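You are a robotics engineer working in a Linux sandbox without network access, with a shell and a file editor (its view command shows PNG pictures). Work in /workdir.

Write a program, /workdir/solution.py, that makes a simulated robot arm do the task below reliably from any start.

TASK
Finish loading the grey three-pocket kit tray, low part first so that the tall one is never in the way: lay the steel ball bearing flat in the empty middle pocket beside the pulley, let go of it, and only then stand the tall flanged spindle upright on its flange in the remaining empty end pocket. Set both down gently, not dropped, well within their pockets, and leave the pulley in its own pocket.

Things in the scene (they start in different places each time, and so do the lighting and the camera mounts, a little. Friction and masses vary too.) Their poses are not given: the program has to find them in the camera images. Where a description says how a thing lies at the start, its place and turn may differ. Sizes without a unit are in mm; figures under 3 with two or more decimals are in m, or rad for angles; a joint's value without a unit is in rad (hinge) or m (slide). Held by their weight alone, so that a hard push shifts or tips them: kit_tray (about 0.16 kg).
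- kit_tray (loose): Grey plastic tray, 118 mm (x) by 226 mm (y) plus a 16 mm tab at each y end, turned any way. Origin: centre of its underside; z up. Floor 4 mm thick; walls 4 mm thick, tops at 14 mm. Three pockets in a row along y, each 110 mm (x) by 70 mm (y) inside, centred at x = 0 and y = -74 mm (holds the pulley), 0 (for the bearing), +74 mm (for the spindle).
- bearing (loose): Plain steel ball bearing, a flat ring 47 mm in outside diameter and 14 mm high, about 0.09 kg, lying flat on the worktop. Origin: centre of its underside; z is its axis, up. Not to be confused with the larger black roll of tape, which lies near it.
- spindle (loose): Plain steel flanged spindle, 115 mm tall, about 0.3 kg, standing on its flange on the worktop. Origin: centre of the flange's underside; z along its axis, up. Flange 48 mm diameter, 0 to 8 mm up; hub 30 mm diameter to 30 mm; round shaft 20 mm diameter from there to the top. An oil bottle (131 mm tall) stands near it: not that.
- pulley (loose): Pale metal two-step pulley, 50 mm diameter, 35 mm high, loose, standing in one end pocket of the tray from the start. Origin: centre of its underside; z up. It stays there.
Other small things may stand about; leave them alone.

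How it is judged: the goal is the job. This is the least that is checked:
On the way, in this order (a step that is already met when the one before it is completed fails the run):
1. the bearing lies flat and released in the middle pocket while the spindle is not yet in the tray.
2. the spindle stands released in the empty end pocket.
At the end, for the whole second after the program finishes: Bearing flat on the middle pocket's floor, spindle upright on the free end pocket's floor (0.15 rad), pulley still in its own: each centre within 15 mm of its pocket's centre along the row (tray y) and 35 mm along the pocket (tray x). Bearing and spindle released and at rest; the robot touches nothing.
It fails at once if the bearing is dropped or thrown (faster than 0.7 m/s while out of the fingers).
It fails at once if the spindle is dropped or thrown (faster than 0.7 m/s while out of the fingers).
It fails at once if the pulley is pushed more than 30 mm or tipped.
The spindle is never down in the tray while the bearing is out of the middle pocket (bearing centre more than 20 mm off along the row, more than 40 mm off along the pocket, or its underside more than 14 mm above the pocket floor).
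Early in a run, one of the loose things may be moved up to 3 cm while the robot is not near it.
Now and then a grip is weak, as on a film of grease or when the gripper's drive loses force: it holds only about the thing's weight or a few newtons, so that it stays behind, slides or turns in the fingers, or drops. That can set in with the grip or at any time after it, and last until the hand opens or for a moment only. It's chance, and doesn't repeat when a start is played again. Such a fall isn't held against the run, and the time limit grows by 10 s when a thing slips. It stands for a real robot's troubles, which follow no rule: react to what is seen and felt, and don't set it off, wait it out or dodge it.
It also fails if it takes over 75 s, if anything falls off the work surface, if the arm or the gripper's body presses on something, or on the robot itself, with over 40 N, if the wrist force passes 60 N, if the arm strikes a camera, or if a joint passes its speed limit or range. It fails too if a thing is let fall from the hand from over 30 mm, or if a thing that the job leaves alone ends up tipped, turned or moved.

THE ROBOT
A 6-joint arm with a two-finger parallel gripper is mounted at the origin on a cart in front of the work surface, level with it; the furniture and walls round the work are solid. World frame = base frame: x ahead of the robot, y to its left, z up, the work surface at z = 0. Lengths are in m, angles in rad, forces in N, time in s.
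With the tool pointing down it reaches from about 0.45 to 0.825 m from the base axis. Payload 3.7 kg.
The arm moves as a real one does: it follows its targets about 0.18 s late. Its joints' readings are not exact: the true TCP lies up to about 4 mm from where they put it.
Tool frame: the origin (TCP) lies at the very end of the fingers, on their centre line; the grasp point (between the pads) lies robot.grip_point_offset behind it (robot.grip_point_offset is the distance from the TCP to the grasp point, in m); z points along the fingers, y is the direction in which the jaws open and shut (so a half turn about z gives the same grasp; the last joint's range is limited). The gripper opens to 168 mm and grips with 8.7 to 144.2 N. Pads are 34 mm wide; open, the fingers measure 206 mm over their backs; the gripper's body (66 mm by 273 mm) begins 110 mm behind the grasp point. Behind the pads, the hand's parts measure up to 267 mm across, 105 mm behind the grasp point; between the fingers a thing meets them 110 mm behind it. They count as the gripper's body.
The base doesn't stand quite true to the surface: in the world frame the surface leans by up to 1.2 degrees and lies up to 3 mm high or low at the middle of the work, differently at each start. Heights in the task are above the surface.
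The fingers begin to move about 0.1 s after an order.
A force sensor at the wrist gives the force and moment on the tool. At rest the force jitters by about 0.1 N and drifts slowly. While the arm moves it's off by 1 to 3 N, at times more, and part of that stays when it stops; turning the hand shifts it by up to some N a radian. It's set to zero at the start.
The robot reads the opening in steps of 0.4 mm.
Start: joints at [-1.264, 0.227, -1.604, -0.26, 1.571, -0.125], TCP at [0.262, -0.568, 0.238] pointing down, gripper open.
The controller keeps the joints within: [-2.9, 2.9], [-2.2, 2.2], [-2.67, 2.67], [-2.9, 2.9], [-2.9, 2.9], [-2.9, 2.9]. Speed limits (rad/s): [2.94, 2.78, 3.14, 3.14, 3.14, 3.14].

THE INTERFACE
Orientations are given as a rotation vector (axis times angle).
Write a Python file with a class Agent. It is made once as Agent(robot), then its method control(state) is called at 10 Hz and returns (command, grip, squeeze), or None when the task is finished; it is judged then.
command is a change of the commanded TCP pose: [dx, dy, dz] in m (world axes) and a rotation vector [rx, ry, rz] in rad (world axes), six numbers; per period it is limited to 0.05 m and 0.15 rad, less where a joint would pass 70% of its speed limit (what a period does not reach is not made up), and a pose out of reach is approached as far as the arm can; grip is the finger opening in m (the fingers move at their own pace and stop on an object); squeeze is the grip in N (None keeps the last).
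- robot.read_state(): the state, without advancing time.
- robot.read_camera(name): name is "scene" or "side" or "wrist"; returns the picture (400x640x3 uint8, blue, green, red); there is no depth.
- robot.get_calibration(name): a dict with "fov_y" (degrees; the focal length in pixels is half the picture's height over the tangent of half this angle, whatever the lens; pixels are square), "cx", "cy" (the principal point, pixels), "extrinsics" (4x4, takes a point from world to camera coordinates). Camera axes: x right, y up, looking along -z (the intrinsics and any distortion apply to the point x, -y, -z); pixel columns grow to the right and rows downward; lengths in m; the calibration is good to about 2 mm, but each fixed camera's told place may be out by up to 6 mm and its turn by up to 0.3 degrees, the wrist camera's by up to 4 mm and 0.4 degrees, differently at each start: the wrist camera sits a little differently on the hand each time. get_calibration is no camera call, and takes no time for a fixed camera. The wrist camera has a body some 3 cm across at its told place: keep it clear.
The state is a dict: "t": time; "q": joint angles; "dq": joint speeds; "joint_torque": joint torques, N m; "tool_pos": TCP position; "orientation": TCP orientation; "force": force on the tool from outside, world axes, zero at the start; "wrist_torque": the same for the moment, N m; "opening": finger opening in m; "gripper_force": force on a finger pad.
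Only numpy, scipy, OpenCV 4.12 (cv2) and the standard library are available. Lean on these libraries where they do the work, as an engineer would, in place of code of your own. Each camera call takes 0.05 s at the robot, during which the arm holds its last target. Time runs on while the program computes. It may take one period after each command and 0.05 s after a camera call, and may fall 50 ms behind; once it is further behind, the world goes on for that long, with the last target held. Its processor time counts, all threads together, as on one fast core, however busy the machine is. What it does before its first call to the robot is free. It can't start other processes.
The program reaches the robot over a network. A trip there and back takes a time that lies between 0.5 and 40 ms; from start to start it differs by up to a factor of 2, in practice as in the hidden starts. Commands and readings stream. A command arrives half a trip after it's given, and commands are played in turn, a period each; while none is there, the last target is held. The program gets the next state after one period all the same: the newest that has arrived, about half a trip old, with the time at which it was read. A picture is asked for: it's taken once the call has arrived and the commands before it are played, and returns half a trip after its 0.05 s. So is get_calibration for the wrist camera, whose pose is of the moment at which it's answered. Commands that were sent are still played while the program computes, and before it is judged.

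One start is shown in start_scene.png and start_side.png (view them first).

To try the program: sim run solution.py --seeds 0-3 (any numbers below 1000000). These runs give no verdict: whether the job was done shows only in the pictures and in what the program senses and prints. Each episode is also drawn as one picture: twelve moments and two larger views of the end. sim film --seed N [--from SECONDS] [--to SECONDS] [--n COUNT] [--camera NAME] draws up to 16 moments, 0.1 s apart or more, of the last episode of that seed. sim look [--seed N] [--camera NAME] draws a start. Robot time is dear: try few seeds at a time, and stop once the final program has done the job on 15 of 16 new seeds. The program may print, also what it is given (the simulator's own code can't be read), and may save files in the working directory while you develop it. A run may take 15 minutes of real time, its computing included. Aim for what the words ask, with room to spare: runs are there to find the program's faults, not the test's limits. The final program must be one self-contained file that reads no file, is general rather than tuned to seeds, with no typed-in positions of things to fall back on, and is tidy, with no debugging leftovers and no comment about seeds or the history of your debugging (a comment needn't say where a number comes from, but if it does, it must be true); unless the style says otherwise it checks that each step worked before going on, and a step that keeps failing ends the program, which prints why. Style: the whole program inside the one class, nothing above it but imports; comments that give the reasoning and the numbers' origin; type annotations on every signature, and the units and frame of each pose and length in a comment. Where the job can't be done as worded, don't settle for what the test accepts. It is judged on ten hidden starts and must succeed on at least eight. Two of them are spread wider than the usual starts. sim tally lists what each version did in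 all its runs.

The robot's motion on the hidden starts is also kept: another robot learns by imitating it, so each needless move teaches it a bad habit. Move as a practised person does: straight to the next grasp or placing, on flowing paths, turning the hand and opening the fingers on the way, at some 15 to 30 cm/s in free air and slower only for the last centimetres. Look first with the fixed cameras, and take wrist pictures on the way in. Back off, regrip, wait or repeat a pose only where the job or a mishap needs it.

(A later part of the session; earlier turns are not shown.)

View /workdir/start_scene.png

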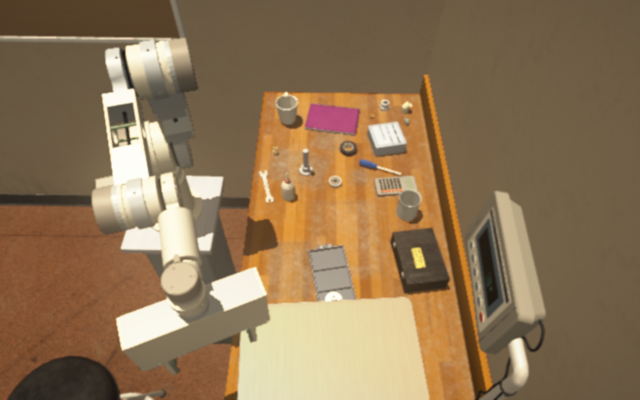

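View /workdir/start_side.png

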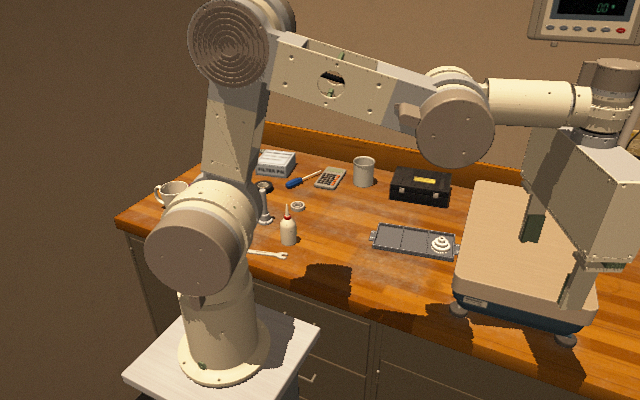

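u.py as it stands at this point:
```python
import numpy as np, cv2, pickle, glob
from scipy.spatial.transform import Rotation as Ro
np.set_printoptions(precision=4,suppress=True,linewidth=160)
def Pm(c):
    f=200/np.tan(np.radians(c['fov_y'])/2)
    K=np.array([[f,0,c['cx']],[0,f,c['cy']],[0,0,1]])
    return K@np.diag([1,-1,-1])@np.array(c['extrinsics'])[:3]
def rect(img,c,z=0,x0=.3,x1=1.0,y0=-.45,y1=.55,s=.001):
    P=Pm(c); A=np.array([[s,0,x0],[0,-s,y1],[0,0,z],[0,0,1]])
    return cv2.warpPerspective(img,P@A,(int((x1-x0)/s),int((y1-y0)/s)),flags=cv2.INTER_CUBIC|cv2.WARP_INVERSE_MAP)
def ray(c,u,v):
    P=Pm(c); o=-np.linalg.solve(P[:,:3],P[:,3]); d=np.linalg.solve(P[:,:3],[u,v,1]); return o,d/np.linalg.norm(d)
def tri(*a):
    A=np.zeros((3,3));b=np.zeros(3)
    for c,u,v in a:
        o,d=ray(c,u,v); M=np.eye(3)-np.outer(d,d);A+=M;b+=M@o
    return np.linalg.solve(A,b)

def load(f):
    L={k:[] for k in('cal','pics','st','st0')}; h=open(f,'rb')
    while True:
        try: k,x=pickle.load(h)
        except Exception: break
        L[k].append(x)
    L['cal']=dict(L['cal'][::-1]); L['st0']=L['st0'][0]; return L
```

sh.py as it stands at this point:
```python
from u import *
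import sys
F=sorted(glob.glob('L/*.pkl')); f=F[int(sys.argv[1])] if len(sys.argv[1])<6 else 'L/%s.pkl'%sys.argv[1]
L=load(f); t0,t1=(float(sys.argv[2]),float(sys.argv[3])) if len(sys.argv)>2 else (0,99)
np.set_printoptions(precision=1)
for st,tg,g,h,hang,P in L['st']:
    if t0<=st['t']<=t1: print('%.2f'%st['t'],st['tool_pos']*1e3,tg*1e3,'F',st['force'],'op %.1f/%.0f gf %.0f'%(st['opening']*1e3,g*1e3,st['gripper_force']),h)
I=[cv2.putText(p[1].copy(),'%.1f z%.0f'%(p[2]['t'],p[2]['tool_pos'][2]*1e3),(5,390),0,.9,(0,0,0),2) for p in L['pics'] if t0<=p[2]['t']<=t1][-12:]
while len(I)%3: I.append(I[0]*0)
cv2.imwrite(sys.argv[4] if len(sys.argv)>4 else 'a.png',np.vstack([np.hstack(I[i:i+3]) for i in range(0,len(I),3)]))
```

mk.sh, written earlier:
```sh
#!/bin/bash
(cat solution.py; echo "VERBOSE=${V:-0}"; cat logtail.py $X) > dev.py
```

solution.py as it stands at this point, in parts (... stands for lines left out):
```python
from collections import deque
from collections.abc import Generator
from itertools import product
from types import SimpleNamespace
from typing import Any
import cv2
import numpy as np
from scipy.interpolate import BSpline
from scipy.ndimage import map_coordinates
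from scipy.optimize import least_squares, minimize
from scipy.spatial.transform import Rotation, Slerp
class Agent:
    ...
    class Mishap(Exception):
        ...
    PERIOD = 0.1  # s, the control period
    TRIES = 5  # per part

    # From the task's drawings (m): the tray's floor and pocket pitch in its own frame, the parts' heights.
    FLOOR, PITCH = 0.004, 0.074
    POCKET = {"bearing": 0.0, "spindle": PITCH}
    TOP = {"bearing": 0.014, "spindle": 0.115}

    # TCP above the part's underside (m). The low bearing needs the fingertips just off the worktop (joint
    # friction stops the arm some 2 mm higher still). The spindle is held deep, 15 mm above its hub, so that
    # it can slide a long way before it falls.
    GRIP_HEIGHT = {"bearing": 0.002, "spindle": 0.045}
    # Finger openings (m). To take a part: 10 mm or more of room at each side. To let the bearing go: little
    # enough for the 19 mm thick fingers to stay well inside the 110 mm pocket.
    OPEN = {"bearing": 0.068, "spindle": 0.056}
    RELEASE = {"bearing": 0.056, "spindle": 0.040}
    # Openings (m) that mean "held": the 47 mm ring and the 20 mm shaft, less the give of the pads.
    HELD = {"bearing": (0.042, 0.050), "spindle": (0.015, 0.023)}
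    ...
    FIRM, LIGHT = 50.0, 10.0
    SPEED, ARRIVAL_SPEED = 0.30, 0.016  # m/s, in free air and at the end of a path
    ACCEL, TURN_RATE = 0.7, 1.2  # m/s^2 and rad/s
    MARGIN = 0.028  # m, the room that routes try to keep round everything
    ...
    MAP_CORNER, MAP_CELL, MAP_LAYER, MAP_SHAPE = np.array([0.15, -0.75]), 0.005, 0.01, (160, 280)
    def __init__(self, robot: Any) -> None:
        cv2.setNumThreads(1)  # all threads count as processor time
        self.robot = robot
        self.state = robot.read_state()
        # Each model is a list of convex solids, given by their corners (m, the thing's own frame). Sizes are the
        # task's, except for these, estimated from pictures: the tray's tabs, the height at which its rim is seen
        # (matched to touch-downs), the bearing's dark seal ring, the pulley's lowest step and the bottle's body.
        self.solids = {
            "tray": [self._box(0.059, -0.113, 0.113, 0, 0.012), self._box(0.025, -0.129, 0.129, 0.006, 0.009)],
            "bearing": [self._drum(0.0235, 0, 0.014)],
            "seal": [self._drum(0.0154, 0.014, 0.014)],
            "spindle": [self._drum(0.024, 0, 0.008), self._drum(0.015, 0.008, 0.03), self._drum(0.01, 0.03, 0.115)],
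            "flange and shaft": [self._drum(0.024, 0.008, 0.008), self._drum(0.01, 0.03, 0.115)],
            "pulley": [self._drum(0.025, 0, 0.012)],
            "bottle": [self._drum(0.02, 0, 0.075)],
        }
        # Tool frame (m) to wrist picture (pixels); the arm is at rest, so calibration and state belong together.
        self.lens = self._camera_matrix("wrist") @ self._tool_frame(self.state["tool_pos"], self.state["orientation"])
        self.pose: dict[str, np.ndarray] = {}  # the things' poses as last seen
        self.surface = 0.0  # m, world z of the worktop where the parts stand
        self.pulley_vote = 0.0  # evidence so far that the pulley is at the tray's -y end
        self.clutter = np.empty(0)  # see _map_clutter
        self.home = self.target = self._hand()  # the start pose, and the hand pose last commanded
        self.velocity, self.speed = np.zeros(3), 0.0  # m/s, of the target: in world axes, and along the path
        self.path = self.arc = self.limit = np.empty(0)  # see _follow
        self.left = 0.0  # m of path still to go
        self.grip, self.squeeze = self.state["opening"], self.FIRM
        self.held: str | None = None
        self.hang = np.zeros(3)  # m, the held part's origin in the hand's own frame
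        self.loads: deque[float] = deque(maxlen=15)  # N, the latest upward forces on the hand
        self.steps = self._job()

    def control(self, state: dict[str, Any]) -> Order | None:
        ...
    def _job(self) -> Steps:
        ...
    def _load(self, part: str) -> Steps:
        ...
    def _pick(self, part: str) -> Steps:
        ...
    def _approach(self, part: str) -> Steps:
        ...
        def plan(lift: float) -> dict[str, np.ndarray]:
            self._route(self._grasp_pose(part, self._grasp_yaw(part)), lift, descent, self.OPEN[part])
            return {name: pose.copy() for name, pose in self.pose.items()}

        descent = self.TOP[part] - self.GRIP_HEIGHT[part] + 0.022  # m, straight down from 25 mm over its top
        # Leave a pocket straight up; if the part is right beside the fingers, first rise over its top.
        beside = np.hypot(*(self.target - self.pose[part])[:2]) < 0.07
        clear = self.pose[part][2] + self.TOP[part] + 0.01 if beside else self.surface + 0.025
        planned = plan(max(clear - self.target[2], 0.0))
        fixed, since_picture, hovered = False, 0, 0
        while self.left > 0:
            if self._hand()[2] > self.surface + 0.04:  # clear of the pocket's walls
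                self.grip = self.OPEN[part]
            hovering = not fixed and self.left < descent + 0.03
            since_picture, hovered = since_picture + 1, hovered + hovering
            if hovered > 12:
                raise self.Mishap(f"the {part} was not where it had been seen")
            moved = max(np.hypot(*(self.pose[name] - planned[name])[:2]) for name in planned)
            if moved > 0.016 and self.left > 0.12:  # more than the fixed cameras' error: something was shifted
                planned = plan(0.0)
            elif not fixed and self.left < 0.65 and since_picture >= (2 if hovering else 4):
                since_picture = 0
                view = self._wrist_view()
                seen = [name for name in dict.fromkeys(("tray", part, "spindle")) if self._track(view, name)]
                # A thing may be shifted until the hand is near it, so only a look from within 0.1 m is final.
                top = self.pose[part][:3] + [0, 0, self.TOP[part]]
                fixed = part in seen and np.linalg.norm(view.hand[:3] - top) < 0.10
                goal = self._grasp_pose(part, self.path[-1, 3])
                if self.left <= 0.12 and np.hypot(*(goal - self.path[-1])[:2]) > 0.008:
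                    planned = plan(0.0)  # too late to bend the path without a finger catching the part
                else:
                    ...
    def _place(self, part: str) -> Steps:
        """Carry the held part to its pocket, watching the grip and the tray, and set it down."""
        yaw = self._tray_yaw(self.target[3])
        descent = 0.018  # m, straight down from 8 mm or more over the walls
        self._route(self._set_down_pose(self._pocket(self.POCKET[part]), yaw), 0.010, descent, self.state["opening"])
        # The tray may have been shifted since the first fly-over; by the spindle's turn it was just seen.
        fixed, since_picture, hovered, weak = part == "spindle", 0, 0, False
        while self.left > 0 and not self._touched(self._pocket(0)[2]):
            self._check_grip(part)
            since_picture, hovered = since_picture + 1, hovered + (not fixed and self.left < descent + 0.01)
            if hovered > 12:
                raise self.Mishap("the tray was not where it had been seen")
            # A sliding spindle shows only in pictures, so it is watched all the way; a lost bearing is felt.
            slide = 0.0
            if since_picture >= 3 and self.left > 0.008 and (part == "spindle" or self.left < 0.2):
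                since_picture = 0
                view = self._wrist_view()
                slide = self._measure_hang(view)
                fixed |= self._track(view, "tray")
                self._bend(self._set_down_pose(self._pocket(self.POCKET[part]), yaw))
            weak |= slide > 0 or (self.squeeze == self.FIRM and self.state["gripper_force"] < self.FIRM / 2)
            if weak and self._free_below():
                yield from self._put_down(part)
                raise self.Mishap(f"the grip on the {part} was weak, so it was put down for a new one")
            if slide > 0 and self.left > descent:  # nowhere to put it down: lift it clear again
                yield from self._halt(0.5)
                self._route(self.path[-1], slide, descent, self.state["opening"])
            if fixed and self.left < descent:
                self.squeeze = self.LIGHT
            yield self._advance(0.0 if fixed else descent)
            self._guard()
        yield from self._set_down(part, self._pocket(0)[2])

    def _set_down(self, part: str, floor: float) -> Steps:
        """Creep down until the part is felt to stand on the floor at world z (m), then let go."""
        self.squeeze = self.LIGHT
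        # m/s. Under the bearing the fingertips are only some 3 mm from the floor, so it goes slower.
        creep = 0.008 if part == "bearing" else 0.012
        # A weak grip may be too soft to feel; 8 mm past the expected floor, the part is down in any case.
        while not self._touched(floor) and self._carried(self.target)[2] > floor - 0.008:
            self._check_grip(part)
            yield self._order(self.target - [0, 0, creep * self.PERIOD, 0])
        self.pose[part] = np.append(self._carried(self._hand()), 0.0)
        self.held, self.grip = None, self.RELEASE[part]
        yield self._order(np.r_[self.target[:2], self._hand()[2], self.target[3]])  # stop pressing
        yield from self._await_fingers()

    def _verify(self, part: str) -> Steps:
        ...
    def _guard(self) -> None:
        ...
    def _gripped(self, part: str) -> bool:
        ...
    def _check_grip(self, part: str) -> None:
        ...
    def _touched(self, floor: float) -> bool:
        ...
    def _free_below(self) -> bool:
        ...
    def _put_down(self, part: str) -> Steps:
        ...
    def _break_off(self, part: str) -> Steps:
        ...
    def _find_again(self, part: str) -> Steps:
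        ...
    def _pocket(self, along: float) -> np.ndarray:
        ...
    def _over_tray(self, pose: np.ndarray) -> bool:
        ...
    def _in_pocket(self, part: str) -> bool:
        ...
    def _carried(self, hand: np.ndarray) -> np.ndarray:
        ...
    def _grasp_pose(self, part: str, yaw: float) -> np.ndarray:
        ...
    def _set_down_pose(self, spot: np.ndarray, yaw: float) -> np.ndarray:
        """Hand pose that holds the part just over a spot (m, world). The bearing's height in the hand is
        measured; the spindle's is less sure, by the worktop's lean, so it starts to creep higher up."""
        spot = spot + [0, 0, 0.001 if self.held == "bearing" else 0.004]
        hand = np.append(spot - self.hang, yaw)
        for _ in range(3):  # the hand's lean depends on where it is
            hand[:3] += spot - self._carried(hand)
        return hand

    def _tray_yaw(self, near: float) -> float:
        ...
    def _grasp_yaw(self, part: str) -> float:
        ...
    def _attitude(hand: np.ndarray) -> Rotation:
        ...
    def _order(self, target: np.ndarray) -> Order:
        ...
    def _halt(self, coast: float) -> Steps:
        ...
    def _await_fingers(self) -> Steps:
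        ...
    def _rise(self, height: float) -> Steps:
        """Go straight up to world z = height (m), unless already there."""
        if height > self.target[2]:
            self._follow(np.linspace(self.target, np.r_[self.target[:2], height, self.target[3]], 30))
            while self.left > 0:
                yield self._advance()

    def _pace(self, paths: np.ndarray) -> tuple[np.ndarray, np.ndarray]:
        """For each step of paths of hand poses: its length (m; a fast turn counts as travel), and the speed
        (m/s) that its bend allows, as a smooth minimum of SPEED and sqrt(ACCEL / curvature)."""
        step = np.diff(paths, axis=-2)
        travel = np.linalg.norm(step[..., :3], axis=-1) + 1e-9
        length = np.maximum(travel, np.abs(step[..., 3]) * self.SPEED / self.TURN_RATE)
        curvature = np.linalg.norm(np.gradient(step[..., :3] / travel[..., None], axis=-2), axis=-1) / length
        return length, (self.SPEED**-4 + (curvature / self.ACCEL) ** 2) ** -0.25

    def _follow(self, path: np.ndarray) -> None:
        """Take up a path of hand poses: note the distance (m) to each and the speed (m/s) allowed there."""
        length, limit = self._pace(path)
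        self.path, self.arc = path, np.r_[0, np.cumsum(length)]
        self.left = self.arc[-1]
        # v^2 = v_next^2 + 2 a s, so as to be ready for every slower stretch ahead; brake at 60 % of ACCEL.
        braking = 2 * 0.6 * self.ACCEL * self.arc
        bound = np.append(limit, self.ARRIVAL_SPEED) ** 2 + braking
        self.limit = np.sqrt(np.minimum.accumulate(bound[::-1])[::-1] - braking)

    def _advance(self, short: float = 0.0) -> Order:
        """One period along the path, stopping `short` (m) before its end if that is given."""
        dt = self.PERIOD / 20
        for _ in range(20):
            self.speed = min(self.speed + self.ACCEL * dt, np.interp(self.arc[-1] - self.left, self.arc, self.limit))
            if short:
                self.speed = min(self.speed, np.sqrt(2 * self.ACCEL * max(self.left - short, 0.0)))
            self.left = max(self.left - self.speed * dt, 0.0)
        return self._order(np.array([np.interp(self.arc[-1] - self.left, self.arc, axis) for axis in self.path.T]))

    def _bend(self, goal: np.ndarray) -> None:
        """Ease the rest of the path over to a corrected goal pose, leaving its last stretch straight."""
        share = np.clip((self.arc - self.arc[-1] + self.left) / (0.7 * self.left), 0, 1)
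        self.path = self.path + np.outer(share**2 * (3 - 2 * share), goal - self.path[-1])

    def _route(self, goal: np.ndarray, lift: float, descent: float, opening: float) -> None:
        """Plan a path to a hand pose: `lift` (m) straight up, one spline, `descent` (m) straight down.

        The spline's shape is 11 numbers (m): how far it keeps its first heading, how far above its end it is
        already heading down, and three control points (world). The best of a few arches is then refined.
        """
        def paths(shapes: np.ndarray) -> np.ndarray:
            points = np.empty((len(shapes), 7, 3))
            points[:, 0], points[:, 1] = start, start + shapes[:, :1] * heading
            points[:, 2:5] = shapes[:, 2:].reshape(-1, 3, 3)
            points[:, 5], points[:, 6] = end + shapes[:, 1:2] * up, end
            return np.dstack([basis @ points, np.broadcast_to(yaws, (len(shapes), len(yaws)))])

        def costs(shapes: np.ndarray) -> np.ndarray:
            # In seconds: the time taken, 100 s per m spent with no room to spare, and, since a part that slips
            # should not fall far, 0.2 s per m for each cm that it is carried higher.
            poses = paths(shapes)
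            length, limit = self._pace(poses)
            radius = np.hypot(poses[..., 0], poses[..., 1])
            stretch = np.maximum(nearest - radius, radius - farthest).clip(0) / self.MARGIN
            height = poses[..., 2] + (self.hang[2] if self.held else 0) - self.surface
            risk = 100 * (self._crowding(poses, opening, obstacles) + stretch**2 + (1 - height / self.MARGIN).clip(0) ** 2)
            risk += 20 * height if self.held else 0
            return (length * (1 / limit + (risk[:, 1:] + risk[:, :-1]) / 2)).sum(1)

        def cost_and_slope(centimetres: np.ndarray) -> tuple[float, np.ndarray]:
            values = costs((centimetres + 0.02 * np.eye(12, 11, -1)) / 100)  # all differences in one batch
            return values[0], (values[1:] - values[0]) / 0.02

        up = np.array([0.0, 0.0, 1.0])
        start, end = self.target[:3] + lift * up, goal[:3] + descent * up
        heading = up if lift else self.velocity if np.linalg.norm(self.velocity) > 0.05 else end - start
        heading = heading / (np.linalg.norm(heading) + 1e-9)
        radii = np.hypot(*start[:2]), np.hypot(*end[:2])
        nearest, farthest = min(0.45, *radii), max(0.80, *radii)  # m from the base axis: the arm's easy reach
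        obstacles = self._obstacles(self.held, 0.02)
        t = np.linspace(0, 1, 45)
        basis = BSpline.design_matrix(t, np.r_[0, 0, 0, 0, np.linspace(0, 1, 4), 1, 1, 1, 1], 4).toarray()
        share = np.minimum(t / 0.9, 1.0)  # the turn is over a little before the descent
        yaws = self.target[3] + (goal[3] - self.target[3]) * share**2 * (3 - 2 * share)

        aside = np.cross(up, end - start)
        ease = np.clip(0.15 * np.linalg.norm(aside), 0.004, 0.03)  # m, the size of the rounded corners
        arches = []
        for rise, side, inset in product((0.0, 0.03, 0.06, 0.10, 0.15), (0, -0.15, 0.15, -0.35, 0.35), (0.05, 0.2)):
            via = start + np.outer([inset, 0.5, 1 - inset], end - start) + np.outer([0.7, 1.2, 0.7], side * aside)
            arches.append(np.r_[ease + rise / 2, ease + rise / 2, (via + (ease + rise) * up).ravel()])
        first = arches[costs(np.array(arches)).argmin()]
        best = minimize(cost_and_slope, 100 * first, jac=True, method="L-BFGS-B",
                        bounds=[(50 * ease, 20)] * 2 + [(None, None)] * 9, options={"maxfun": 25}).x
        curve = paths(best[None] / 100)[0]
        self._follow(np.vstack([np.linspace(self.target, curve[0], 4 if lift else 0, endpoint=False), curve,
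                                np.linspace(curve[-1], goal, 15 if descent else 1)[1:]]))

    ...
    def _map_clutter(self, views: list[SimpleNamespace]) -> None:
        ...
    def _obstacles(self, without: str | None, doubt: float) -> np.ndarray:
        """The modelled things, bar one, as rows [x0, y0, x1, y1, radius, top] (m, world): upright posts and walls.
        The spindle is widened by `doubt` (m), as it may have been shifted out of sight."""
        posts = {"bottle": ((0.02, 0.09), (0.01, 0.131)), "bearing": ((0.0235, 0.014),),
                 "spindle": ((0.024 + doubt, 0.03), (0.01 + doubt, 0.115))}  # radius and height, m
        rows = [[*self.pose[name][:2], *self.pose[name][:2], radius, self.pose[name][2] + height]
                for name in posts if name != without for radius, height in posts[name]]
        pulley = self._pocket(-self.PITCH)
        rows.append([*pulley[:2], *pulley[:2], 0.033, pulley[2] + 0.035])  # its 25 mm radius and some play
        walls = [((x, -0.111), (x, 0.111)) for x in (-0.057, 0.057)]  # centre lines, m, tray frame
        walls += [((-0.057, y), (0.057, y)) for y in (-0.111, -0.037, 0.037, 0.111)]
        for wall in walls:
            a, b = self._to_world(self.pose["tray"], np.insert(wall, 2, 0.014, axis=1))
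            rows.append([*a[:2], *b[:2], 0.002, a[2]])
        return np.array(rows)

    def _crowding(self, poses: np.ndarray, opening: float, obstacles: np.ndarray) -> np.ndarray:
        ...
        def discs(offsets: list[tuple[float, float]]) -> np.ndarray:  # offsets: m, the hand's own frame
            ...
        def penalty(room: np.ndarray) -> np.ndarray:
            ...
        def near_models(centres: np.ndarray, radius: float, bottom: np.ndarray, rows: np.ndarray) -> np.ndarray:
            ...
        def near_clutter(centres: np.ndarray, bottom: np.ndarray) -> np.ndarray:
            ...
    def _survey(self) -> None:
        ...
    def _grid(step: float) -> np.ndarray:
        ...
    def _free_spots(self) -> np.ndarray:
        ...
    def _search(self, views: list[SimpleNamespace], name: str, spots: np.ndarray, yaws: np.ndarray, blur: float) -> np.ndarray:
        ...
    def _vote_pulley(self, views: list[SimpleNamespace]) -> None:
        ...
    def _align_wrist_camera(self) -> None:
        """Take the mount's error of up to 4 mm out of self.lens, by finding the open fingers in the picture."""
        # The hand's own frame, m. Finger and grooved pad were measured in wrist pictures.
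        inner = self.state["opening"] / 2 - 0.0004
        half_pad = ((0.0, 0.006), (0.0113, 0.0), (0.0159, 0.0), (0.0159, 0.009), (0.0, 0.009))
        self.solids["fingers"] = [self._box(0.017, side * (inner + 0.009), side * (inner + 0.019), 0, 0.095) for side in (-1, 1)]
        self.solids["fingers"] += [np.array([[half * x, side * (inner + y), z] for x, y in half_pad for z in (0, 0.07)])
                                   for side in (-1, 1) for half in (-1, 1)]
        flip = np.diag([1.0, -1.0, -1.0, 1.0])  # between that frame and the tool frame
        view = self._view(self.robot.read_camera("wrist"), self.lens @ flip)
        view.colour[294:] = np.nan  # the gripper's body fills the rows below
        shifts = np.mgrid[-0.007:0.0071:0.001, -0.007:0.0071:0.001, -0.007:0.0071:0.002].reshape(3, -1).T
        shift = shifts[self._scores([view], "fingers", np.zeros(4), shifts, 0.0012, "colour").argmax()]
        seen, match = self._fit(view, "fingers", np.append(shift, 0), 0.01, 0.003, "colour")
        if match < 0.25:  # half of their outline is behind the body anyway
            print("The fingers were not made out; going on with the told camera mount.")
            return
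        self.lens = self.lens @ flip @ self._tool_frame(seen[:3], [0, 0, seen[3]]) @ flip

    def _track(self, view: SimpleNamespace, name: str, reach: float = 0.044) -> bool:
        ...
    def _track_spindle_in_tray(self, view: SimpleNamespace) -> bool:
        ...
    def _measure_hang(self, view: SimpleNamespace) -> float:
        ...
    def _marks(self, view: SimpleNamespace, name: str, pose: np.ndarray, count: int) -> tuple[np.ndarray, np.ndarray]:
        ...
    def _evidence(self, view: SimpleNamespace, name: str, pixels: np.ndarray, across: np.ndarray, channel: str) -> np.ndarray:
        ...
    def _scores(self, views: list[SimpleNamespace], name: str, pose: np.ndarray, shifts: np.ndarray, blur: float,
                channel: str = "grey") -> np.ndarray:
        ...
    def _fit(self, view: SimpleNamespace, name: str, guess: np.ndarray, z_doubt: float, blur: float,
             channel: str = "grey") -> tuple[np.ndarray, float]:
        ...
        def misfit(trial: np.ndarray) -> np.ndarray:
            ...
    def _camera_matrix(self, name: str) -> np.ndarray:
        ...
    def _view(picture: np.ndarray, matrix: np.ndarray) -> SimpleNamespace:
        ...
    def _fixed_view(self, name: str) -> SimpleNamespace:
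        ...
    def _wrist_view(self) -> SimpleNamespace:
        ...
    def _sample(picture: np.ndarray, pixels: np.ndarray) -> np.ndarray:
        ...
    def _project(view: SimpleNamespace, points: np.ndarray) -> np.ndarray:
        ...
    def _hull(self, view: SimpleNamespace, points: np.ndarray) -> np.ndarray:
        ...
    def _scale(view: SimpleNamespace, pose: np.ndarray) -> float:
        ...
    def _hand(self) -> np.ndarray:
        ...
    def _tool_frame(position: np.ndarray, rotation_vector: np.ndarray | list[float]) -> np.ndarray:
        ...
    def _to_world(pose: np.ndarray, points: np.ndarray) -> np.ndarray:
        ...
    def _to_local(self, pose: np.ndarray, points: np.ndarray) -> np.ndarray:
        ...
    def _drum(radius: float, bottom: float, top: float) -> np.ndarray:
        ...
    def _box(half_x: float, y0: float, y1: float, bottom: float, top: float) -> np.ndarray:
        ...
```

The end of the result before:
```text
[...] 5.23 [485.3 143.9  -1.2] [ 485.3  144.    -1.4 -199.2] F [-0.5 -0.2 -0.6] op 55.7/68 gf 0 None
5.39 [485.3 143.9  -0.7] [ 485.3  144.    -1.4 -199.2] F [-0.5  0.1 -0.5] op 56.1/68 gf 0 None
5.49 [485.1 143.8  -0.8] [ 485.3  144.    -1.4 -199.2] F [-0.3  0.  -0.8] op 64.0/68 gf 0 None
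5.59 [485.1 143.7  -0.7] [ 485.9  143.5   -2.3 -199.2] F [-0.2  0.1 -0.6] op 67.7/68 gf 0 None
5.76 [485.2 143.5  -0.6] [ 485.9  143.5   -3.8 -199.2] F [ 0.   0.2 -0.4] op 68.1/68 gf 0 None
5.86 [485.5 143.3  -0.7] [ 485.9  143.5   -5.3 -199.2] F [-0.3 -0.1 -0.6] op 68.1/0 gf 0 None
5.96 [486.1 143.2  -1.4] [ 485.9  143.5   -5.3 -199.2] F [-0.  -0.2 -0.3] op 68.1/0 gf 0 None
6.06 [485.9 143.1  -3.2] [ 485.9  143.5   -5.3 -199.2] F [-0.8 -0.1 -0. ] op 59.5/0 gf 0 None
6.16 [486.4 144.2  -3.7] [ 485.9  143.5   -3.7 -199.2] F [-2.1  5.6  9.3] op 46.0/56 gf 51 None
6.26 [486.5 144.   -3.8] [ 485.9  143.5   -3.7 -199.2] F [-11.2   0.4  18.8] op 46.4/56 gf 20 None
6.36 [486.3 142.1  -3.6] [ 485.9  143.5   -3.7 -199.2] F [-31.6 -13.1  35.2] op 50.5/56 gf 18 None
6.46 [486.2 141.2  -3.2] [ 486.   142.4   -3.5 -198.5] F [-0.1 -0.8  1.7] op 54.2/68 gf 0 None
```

```bash
cd /workdir; python3 - <<'E'
s=open('solution.py').read()
def rep(a,b):
    global s
    assert s.count(a)==1,a
    s=s.replace(a,b)
rep('''        while self.left > 0 and not self._touched(self._pocket(0)[2]):
''','''        while self.left > descent or (self.left > 0 and not self._touched(self._pocket(0)[2])):
''')
rep("# The hand's own frame, m. Finger and grooved pad were measured in wrist pictures.","# The hand's own frame, m. Finger and grooved pad were measured in wrist pictures; their outline is put\n        # 2 mm over the TCP to match the height at which the fingertips were found to touch the worktop.")
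rep("side * (inner + 0.019), 0, 0.095)","side * (inner + 0.019), 0.002, 0.095)")
rep("for z in (0, 0.07)","for z in (0.002, 0.07)")
rep('{"bearing": 0.002, "spindle": 0.045}','{"bearing": 0.0025, "spindle": 0.045}')
rep('''The low bearing needs the fingertips just off the worktop (joint
    # friction stops the arm some 2 mm higher still). The spindle is held deep, 15 mm above its hub, so that
    # it can slide a long way before it falls.''','''The low bearing needs the fingertips near the worktop, yet never on
    # it, where moving jaws wedge and the force leaps; joint friction stops the arm some 2 mm higher than told.
    # The spindle is held deep, 15 mm above its hub, so that it can slide a long way before it falls.''')
rep("self._hand()[2], self.target[3]])  # stop pressing","self._hand()[2] + 0.0005, self.target[3]])  # stop pressing")
rep('''            self._check_grip(part)
            yield self._order(self.target - [0, 0, creep * self.PERIOD, 0])
''','''            self._check_grip(part)
            yield self._order(self.target - [0, 0, creep * self.PERIOD, 0])
            if np.linalg.norm(self.state["force"]) > 15:  # N; firmly down, whatever the force was before
                break
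''')
open('solution.py','w').write(s)
E
./mk.sh; sim run dev.py --seeds 3 | grep -v drawn;sim run dev.py --seeds 6 | grep -v drawn
```

```text
seed 3: ran (17.27 s, 0.62 s of it while the program computed)
  peaks (forces smoothed over 0.04 s; joint_speed as a share of its limit): {'wrist_N': 13.29, 'joint_speed': 0.31}
  printed:
    LOG 1799224820906
     touch 7.6 dz -0.6 fz 8.8
     off bearing [-0.6 -1.6  0. ] hang [-0.2 -0.5 -6.7] vote 11.5
     touch 14.5 dz 0.2 fz 10.7
     off spindle [ 1.2 -1.7  0. ] hang [ -0.6  -0.  -46.5] vote 11.5
    Done: both parts were seen in their pockets.
    END t=15.7
1 run
seed 6: ran (17.47 s, 0.68 s of it while the program computed)
  peaks (forces smoothed over 0.04 s; joint_speed as a share of its limit): {'wrist_N': 20.31, 'joint_speed': 0.49}
  printed:
    LOG 1799224874151
     touch 7.4 dz -1.5 fz 5.0
     off bearing [ 1.   0.  -2.1] hang [-0.9 -0.5 -5.7] vote 12.7
     touch 14.8 dz -3.3 fz 13.4
     off spindle [ 0.9 -1.5  0. ] hang [ -0.3  -0.  -46.2] vote 12.7
    Done: both parts were seen in their pockets.
    END t=15.9
1 run
```

```bash
cd /workdir; cat > pl.py <<'E'
from u import *
import sys
F=sorted(glob.glob('L/*.pkl'))[-int(sys.argv[1]):]; rows=[]
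for f in F:
    S=load(f)['st']; t=np.array([s[0]['t'] for s in S]); P=np.array([s[0]['tool_pos'] for s in S]); im=np.full((260,1700,3),255,np.uint8)
    v=np.r_[0,np.linalg.norm(np.diff(P,axis=0),axis=1)/np.diff(t)]; yaw=np.unwrap([np.arctan2(*Ro.from_rotvec(s[0]['orientation']).as_matrix()[1::-1,0]) for s in S])
    for y,c in((v*700,(255,0,0)),(P[:,2]*1000,(0,150,0)),(yaw*35+125,(0,0,255)),(np.array([np.linalg.norm(s[0]['force']) for s in S])*5,(0,0,0)),(np.array([s[0]['opening'] for s in S])*1000,(200,0,200))):
        cv2.polylines(im,[np.int32(np.c_[t*60,250-y])],False,c,1,cv2.LINE_AA)
    cv2.polylines(im,[np.int32(np.c_[1550+P[:,1]*230*1.0,P[:,0]*230+30])],False,(0,0,0),1,cv2.LINE_AA)
    cv2.putText(im,f[-11:-4],(5,20),0,.6,(0,0,0)); im[-1]=0; rows.append(im)
cv2.imwrite('a.png',np.vstack(rows))
E
python3 pl.py 2; python3 sh.py -1 13.6 15.3 b.png
```

View /workdir/a.png

View /workdir/pics/film_50_6.png

```text
13.65 [531.  -67.9  77.9] [  530.    -66.7    55.6 -2352.5] F [ 1.4 -1.6 -1.7] op 19.4/0 gf 10 spindle
13.75 [530.4 -67.6  68.2] [  530.    -66.7    55.  -2352.5] F [ 1.6 -1.3 -2.5] op 19.4/0 gf 10 spindle
13.85 [529.  -66.9  59.2] [  530.    -66.7    53.8 -2352.5] F [ 1.3 -1.8 -4.1] op 19.4/0 gf 10 spindle
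13.95 [528.8 -66.8  55.4] [  530.    -66.7    52.6 -2352.5] F [ 0.  -1.3 -4.2] op 19.4/0 gf 10 spindle
14.05 [530.  -67.1  55.3] [  530.    -66.7    51.4 -2352.5] F [ 0.7 -1.4 -2.9] op 19.4/0 gf 10 spindle
14.15 [530.7 -67.3  55. ] [  530.    -66.7    50.2 -2352.5] F [ 0.7 -1.2 -2.2] op 19.4/0 gf 10 spindle
14.25 [530.6 -67.2  53.7] [  530.    -66.7    49.  -2352.5] F [ 0.6 -1.5 -2.9] op 19.4/0 gf 10 spindle
14.35 [530.3 -67.2  52. ] [  530.    -66.7    47.8 -2352.5] F [ 0.7 -1.2 -2.6] op 19.4/0 gf 10 spindle
14.45 [530.2 -67.1  50.6] [  530.    -66.7    46.6 -2352.5] F [ 0.1 -0.6 -2.9] op 19.4/0 gf 10 spindle
14.55 [530.2 -67.1  49.3] [  530.    -66.7    45.4 -2352.5] F [ 0.4 -1.5 -2.7] op 19.4/0 gf 10 spindle
14.65 [530.2 -67.1  48.1] [  530.    -66.7    44.2 -2352.5] F [ 0.6 -1.5 -2.5] op 19.4/0 gf 10 spindle
14.75 [531.  -67.3  47.7] [  530.    -66.7    48.2 -2352.5] F [-3.7 -0.7 13.4] op 19.8/40 gf 10 None
14.85 [531.8 -67.5  47.5] [  530.    -66.7    48.2 -2352.5] F [-5.8 -0.  22.6] op 19.8/40 gf 10 None
14.95 [530.5 -67.2  46.8] [  530.    -66.7    48.2 -2352.5] F [ 0.4 -1.6 -0.2] op 28.0/40 gf 0 None
15.05 [530.1 -67.   47.6] [  530.    -66.7    51.8 -2352.5] F [ 0.5 -1.8  0. ] op 38.1/40 gf 0 None
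15.15 [529.9 -67.   48.4] [  530.    -66.7    62.5 -2352.5] F [ 1.2 -1.1  0.2] op 39.6/40 gf 0 None
15.25 [528.8 -66.7  49.3] [  530.    -66.7    80.2 -2352.5] F [ 0.8 -1.  -1.1] op 40.0/40 gf 0 None
Traceback (most recent call last):
  File "/workdir/sh.py", line 10, in <module>
    cv2.imwrite(sys.argv[4] if len(sys.argv)>4 else 'a.png',np.vstack([np.hstack(I[i:i+3]) for i in range(0,len(I),3)]))
                                                            ~~~~~~~~~^^^^^^^^^^^^^^^^^^^^^^^^^^^^^^^^^^^^^^^^^^^^^^^^^^
ValueError: need at least one array to concatenate
```

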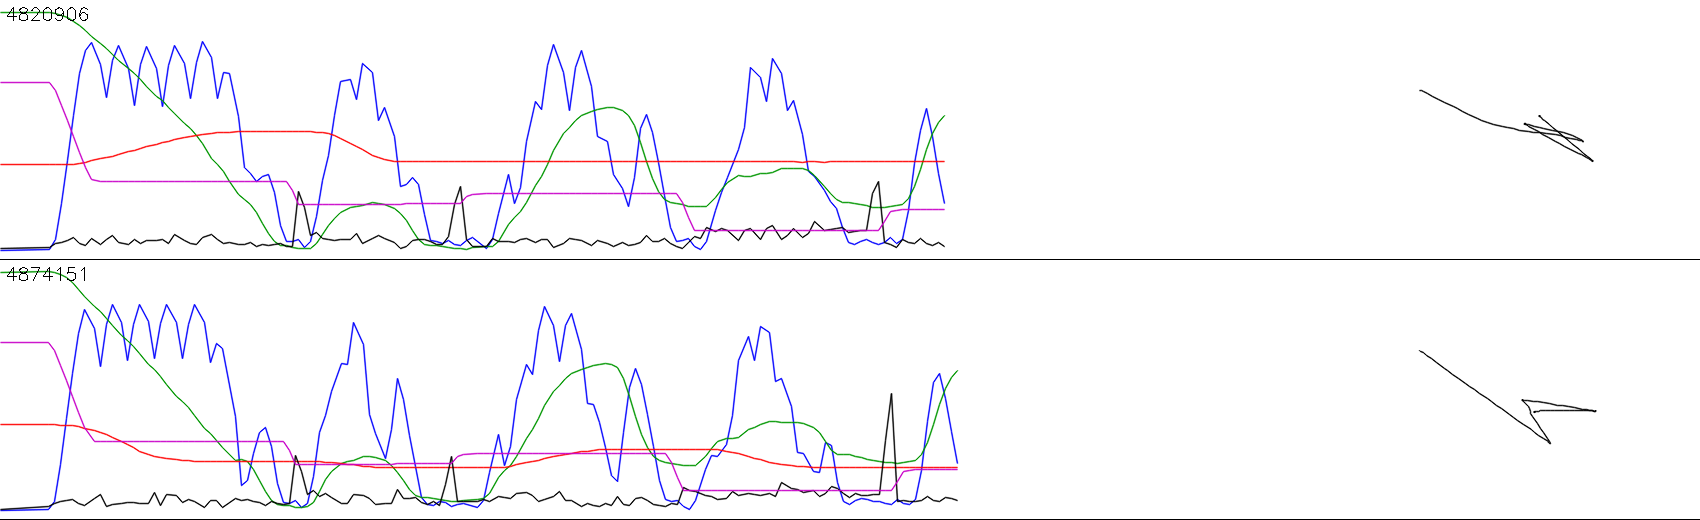

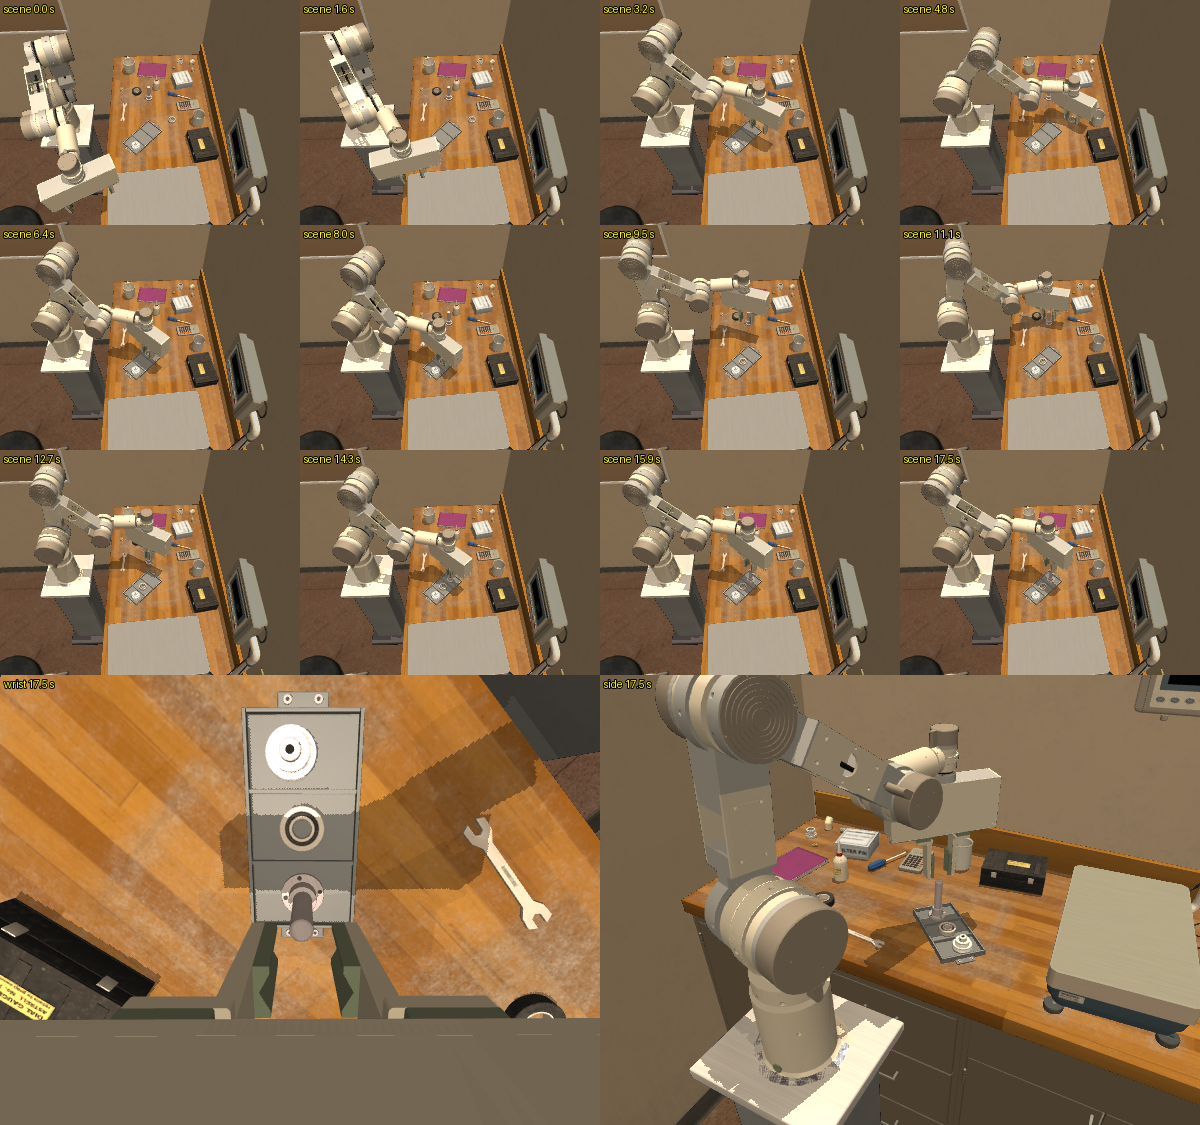

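```bash
cd /workdir; python3 - <<'E'
s=open('solution.py').read()
def rep(a,b):
    global s
    assert s.count(a)==1,a
    s=s.replace(a,b)
rep('''            elif not fixed and self.left < 0.65 and since_picture >= (2 if hovering else 4):
                since_picture = 0
                view = self._wrist_view()
''','''            elif not fixed and (self.left < 0.3 or passing) and since_picture >= (1 if hovering else 3):
                since_picture = 0
                view = yield from self._glance(descent)
''')
rep('''            if moved > 0.016''','''            passing = part == "bearing" and np.hypot(*(self._hand() - self.pose["tray"])[:2]) < 0.1
            if moved > 0.016''')
rep('''                    planned = plan(0.0)  # too late to bend the path without a finger catching the part
''','''                    # Too late to bend the path without a finger catching the part: move over it first.
                    self.velocity = np.zeros(3)
                    planned = plan(0.0)
''')
rep('''            if since_picture >= 3 and self.left > 0.008 and (part == "spindle" or self.left < 0.2):
                since_picture = 0
                view = self._wrist_view()
''','''            if since_picture >= 2 and self.left > 0.015 and (part == "spindle" or self.left < 0.2):
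                since_picture = 0
                view = yield from self._glance(0.0 if fixed else descent)
''')
rep('''        yaw = self._tray_yaw(self.target[3])
        descent = 0.018  # m, straight down from 8 mm or more over the walls
        self._route(self._set_down_pose(self._pocket(self.POCKET[part]), yaw), 0.010, descent, self.state["opening"])
''','''        def goal() -> np.ndarray:
            return self._set_down_pose(self._pocket(self.POCKET[part]), self._tray_yaw(yaw))

        yaw = self._tray_yaw(self.target[3])
        descent = 0.018  # m, straight down from 8 mm over the walls
        self._route(goal(), 0.010, descent, self.state["opening"])
''')
rep('''                self._bend(self._set_down_pose(self._pocket(self.POCKET[part]), yaw))
''','''                if np.hypot(*(goal() - self.path[-1])[:2]) > 0.012:  # it was shifted, and its pulley with it
                    self.velocity *= self.left > 0.12
                    self._route(goal(), 0.0, descent, self.state["opening"])
                else:
                    self._bend(goal())
''')
rep("self._route(self.path[-1], slide, descent","self._route(goal(), slide, descent")
rep("if hovered > 12:\n                raise self.Mishap(f\"the {part} was","if hovered > 6:\n                raise self.Mishap(f\"the {part} was")
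rep("if hovered > 12:","if hovered > 8:")
rep("self.left < descent + 0.01)","self.left < descent + 0.02)")
rep("self.left > 0.015 and (part","self.left > 0.017 and (part")
rep('''        dt = self.PERIOD / 20
''','''        dt, self.extra = (self.PERIOD + self.extra) / 20, 0.0
''')
rep('''    def _bend(''','''    def _glance(self, short: float) -> Generator[Order, None, SimpleNamespace]:
        """A period along the path (see _advance), then a wrist view. The target stands still for some 0.06 s
        during a picture; half of that is made up before it and half after, which keeps the arm's speed even."""
        self.extra += 0.03
        yield self._advance(short)
        self._guard()
        self.extra = 0.03
        return self._wrist_view()

    def _bend(''')
rep("        self.left = 0.0  # m of path still to go\n","        self.left, self.extra = 0.0, 0.0  # m of path still to go; s of it to be made up in the next period\n")
rep("(0.7 * self.left), 0, 1)","(0.7 * self.left + 1e-9), 0, 1)")
rep('''        """For each step of paths of hand poses: its length (m; a fast turn counts as travel), and the speed
        (m/s) that its bend allows, as a smooth minimum of SPEED and sqrt(ACCEL / curvature)."""''','''        """For each step of paths of hand poses: its length (m; a fast turn counts as travel), its curvature (1/m)
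        and the speed (m/s) allowed, a smooth minimum of SPEED and sqrt(ACCEL / curvature)."""''')
rep("def _pace(self, paths: np.ndarray) -> tuple[np.ndarray, np.ndarray]:","def _pace(self, paths: np.ndarray) -> tuple[np.ndarray, np.ndarray, np.ndarray]:")
rep("return length, (self.SPEED","return length, curvature, (self.SPEED")
rep("length, limit = self._pace(path)","length, _, limit = self._pace(path)")
rep("length, limit = self._pace(poses)","length, curvature, limit = self._pace(poses)")
rep("(length * (1 / limit + (risk","(length * (1 / limit + stiffness * curvature**2 + (risk")
rep('''            # In seconds: the time taken, 100 s per m spent with no room to spare, and, since a part that slips
            # should not fall far, 0.2 s per m for each cm that it is carried higher.''','''            # In seconds: the time taken, a charge for sharp bends, 100 s per m spent with no room to spare and,
            # since a part that slips should not fall far, 0.2 s per m for each cm that it is carried higher.''')
rep("        arches = []\n","        stiffness = 12 * ease**2  # s m, makes corners of about that size the cheapest\n        arches = []\n")
rep('''        pulley = self._pocket(-self.PITCH)
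        rows.append([*pulley[:2], *pulley[:2], 0.033, pulley[2] + 0.035])  # its 25 mm radius and some play
''','''        # The pulley, 25 mm in radius and 35 mm high, may stand off-centre in its pocket.
        a, b = self._to_world(self.pose["tray"], np.array([[x, -self.PITCH, self.FLOOR + 0.035] for x in (-0.02, 0.02)]))
        rows.append([*a[:2], *b[:2], 0.03, a[2]])
''')
rep('''        """Hand pose that holds the part just over a spot (m, world). The bearing's height in the hand is
        measured; the spindle's is less sure, by the worktop's lean, so it starts to creep higher up."""
        spot = spot + [0, 0, 0.001 if self.held == "bearing" else 0.004]
''','''        """Hand pose that puts the held part on a spot (m, world). Lag and joint friction leave the arm a few mm
        short of it, which _set_down creeps."""
''')
rep('else 0.012\n','else 0.014\n')
open('solution.py','w').write(s)
E
./mk.sh; sim run dev.py --seeds 6-9 | grep -v drawn; python3 pl.py 4
```

View /workdir/a.png

```text
seed 6: ran (15.88 s, 0.68 s of it while the program computed)
  peaks (forces smoothed over 0.04 s; joint_speed as a share of its limit): {'wrist_N': 22.5, 'joint_speed': 0.51}
  printed:
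    LOG 1799224988301
     touch 6.9 dz -2.5 fz 5.6
     off bearing [ 1.1  0.8 -2.2] hang [-0.7 -0.5 -6.3] vote 12.8
     off spindle [ 2.3 -0.   0. ] hang [ -0.3  -0.  -46. ] vote 12.8
    Done: both parts were seen in their pockets.
    END t=14.4
seed 7: ran (17.12 s, 0.63 s of it while the program computed)
  peaks (forces smoothed over 0.04 s; joint_speed as a share of its limit): {'wrist_N': 11.36, 'joint_speed': 0.26}
  printed:
    LOG 1799224988296
     touch 7.6 dz 0.0 fz 6.0
     off bearing [ 0.9  0.8 -0.4] hang [ 0.4 -0.3 -4.5] vote 10.9
     touch 14.4 dz 0.9 fz 7.2
     off spindle [2.5 3.  0. ] hang [ -0.4   0.  -46.2] vote 10.9
    Done: both parts were seen in their pockets.
    END t=15.6
seed 8: ran (17.09 s, 0.66 s of it while the program computed)
  peaks (forces smoothed over 0.04 s; joint_speed as a share of its limit): {'wrist_N': 19.37, 'joint_speed': 0.31}
  printed:
    LOG 1799224988360
     touch 8.1 dz -0.3 fz 11.6
     off bearing [-1.2 -0.7  0.5] hang [ 0.6 -0.  -4.1] vote 10.9
     off spindle [-1.5 -4.7  0. ] hang [ -0.2   0.  -46.3] vote 10.9
    Done: both parts were seen in their pockets.
    END t=15.6
seed 9: ran (16.88 s, 0.63 s of it while the program computed)
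  peaks (forces smoothed over 0.04 s; joint_speed as a share of its limit): {'wrist_N': 16.63, 'joint_speed': 0.27}
  printed:
    LOG 1799224988366
     touch 7.3 dz 2.0 fz 8.4
     off bearing [-1.6 -1.3  2.3] hang [ 0.3 -0.1 -4. ] vote 10.1
     off spindle [-2.5 -0.4  0. ] hang [ -0.3   0.  -46.4] vote 10.1
    Done: both parts were seen in their pockets.
    END t=15.4
4 run
```

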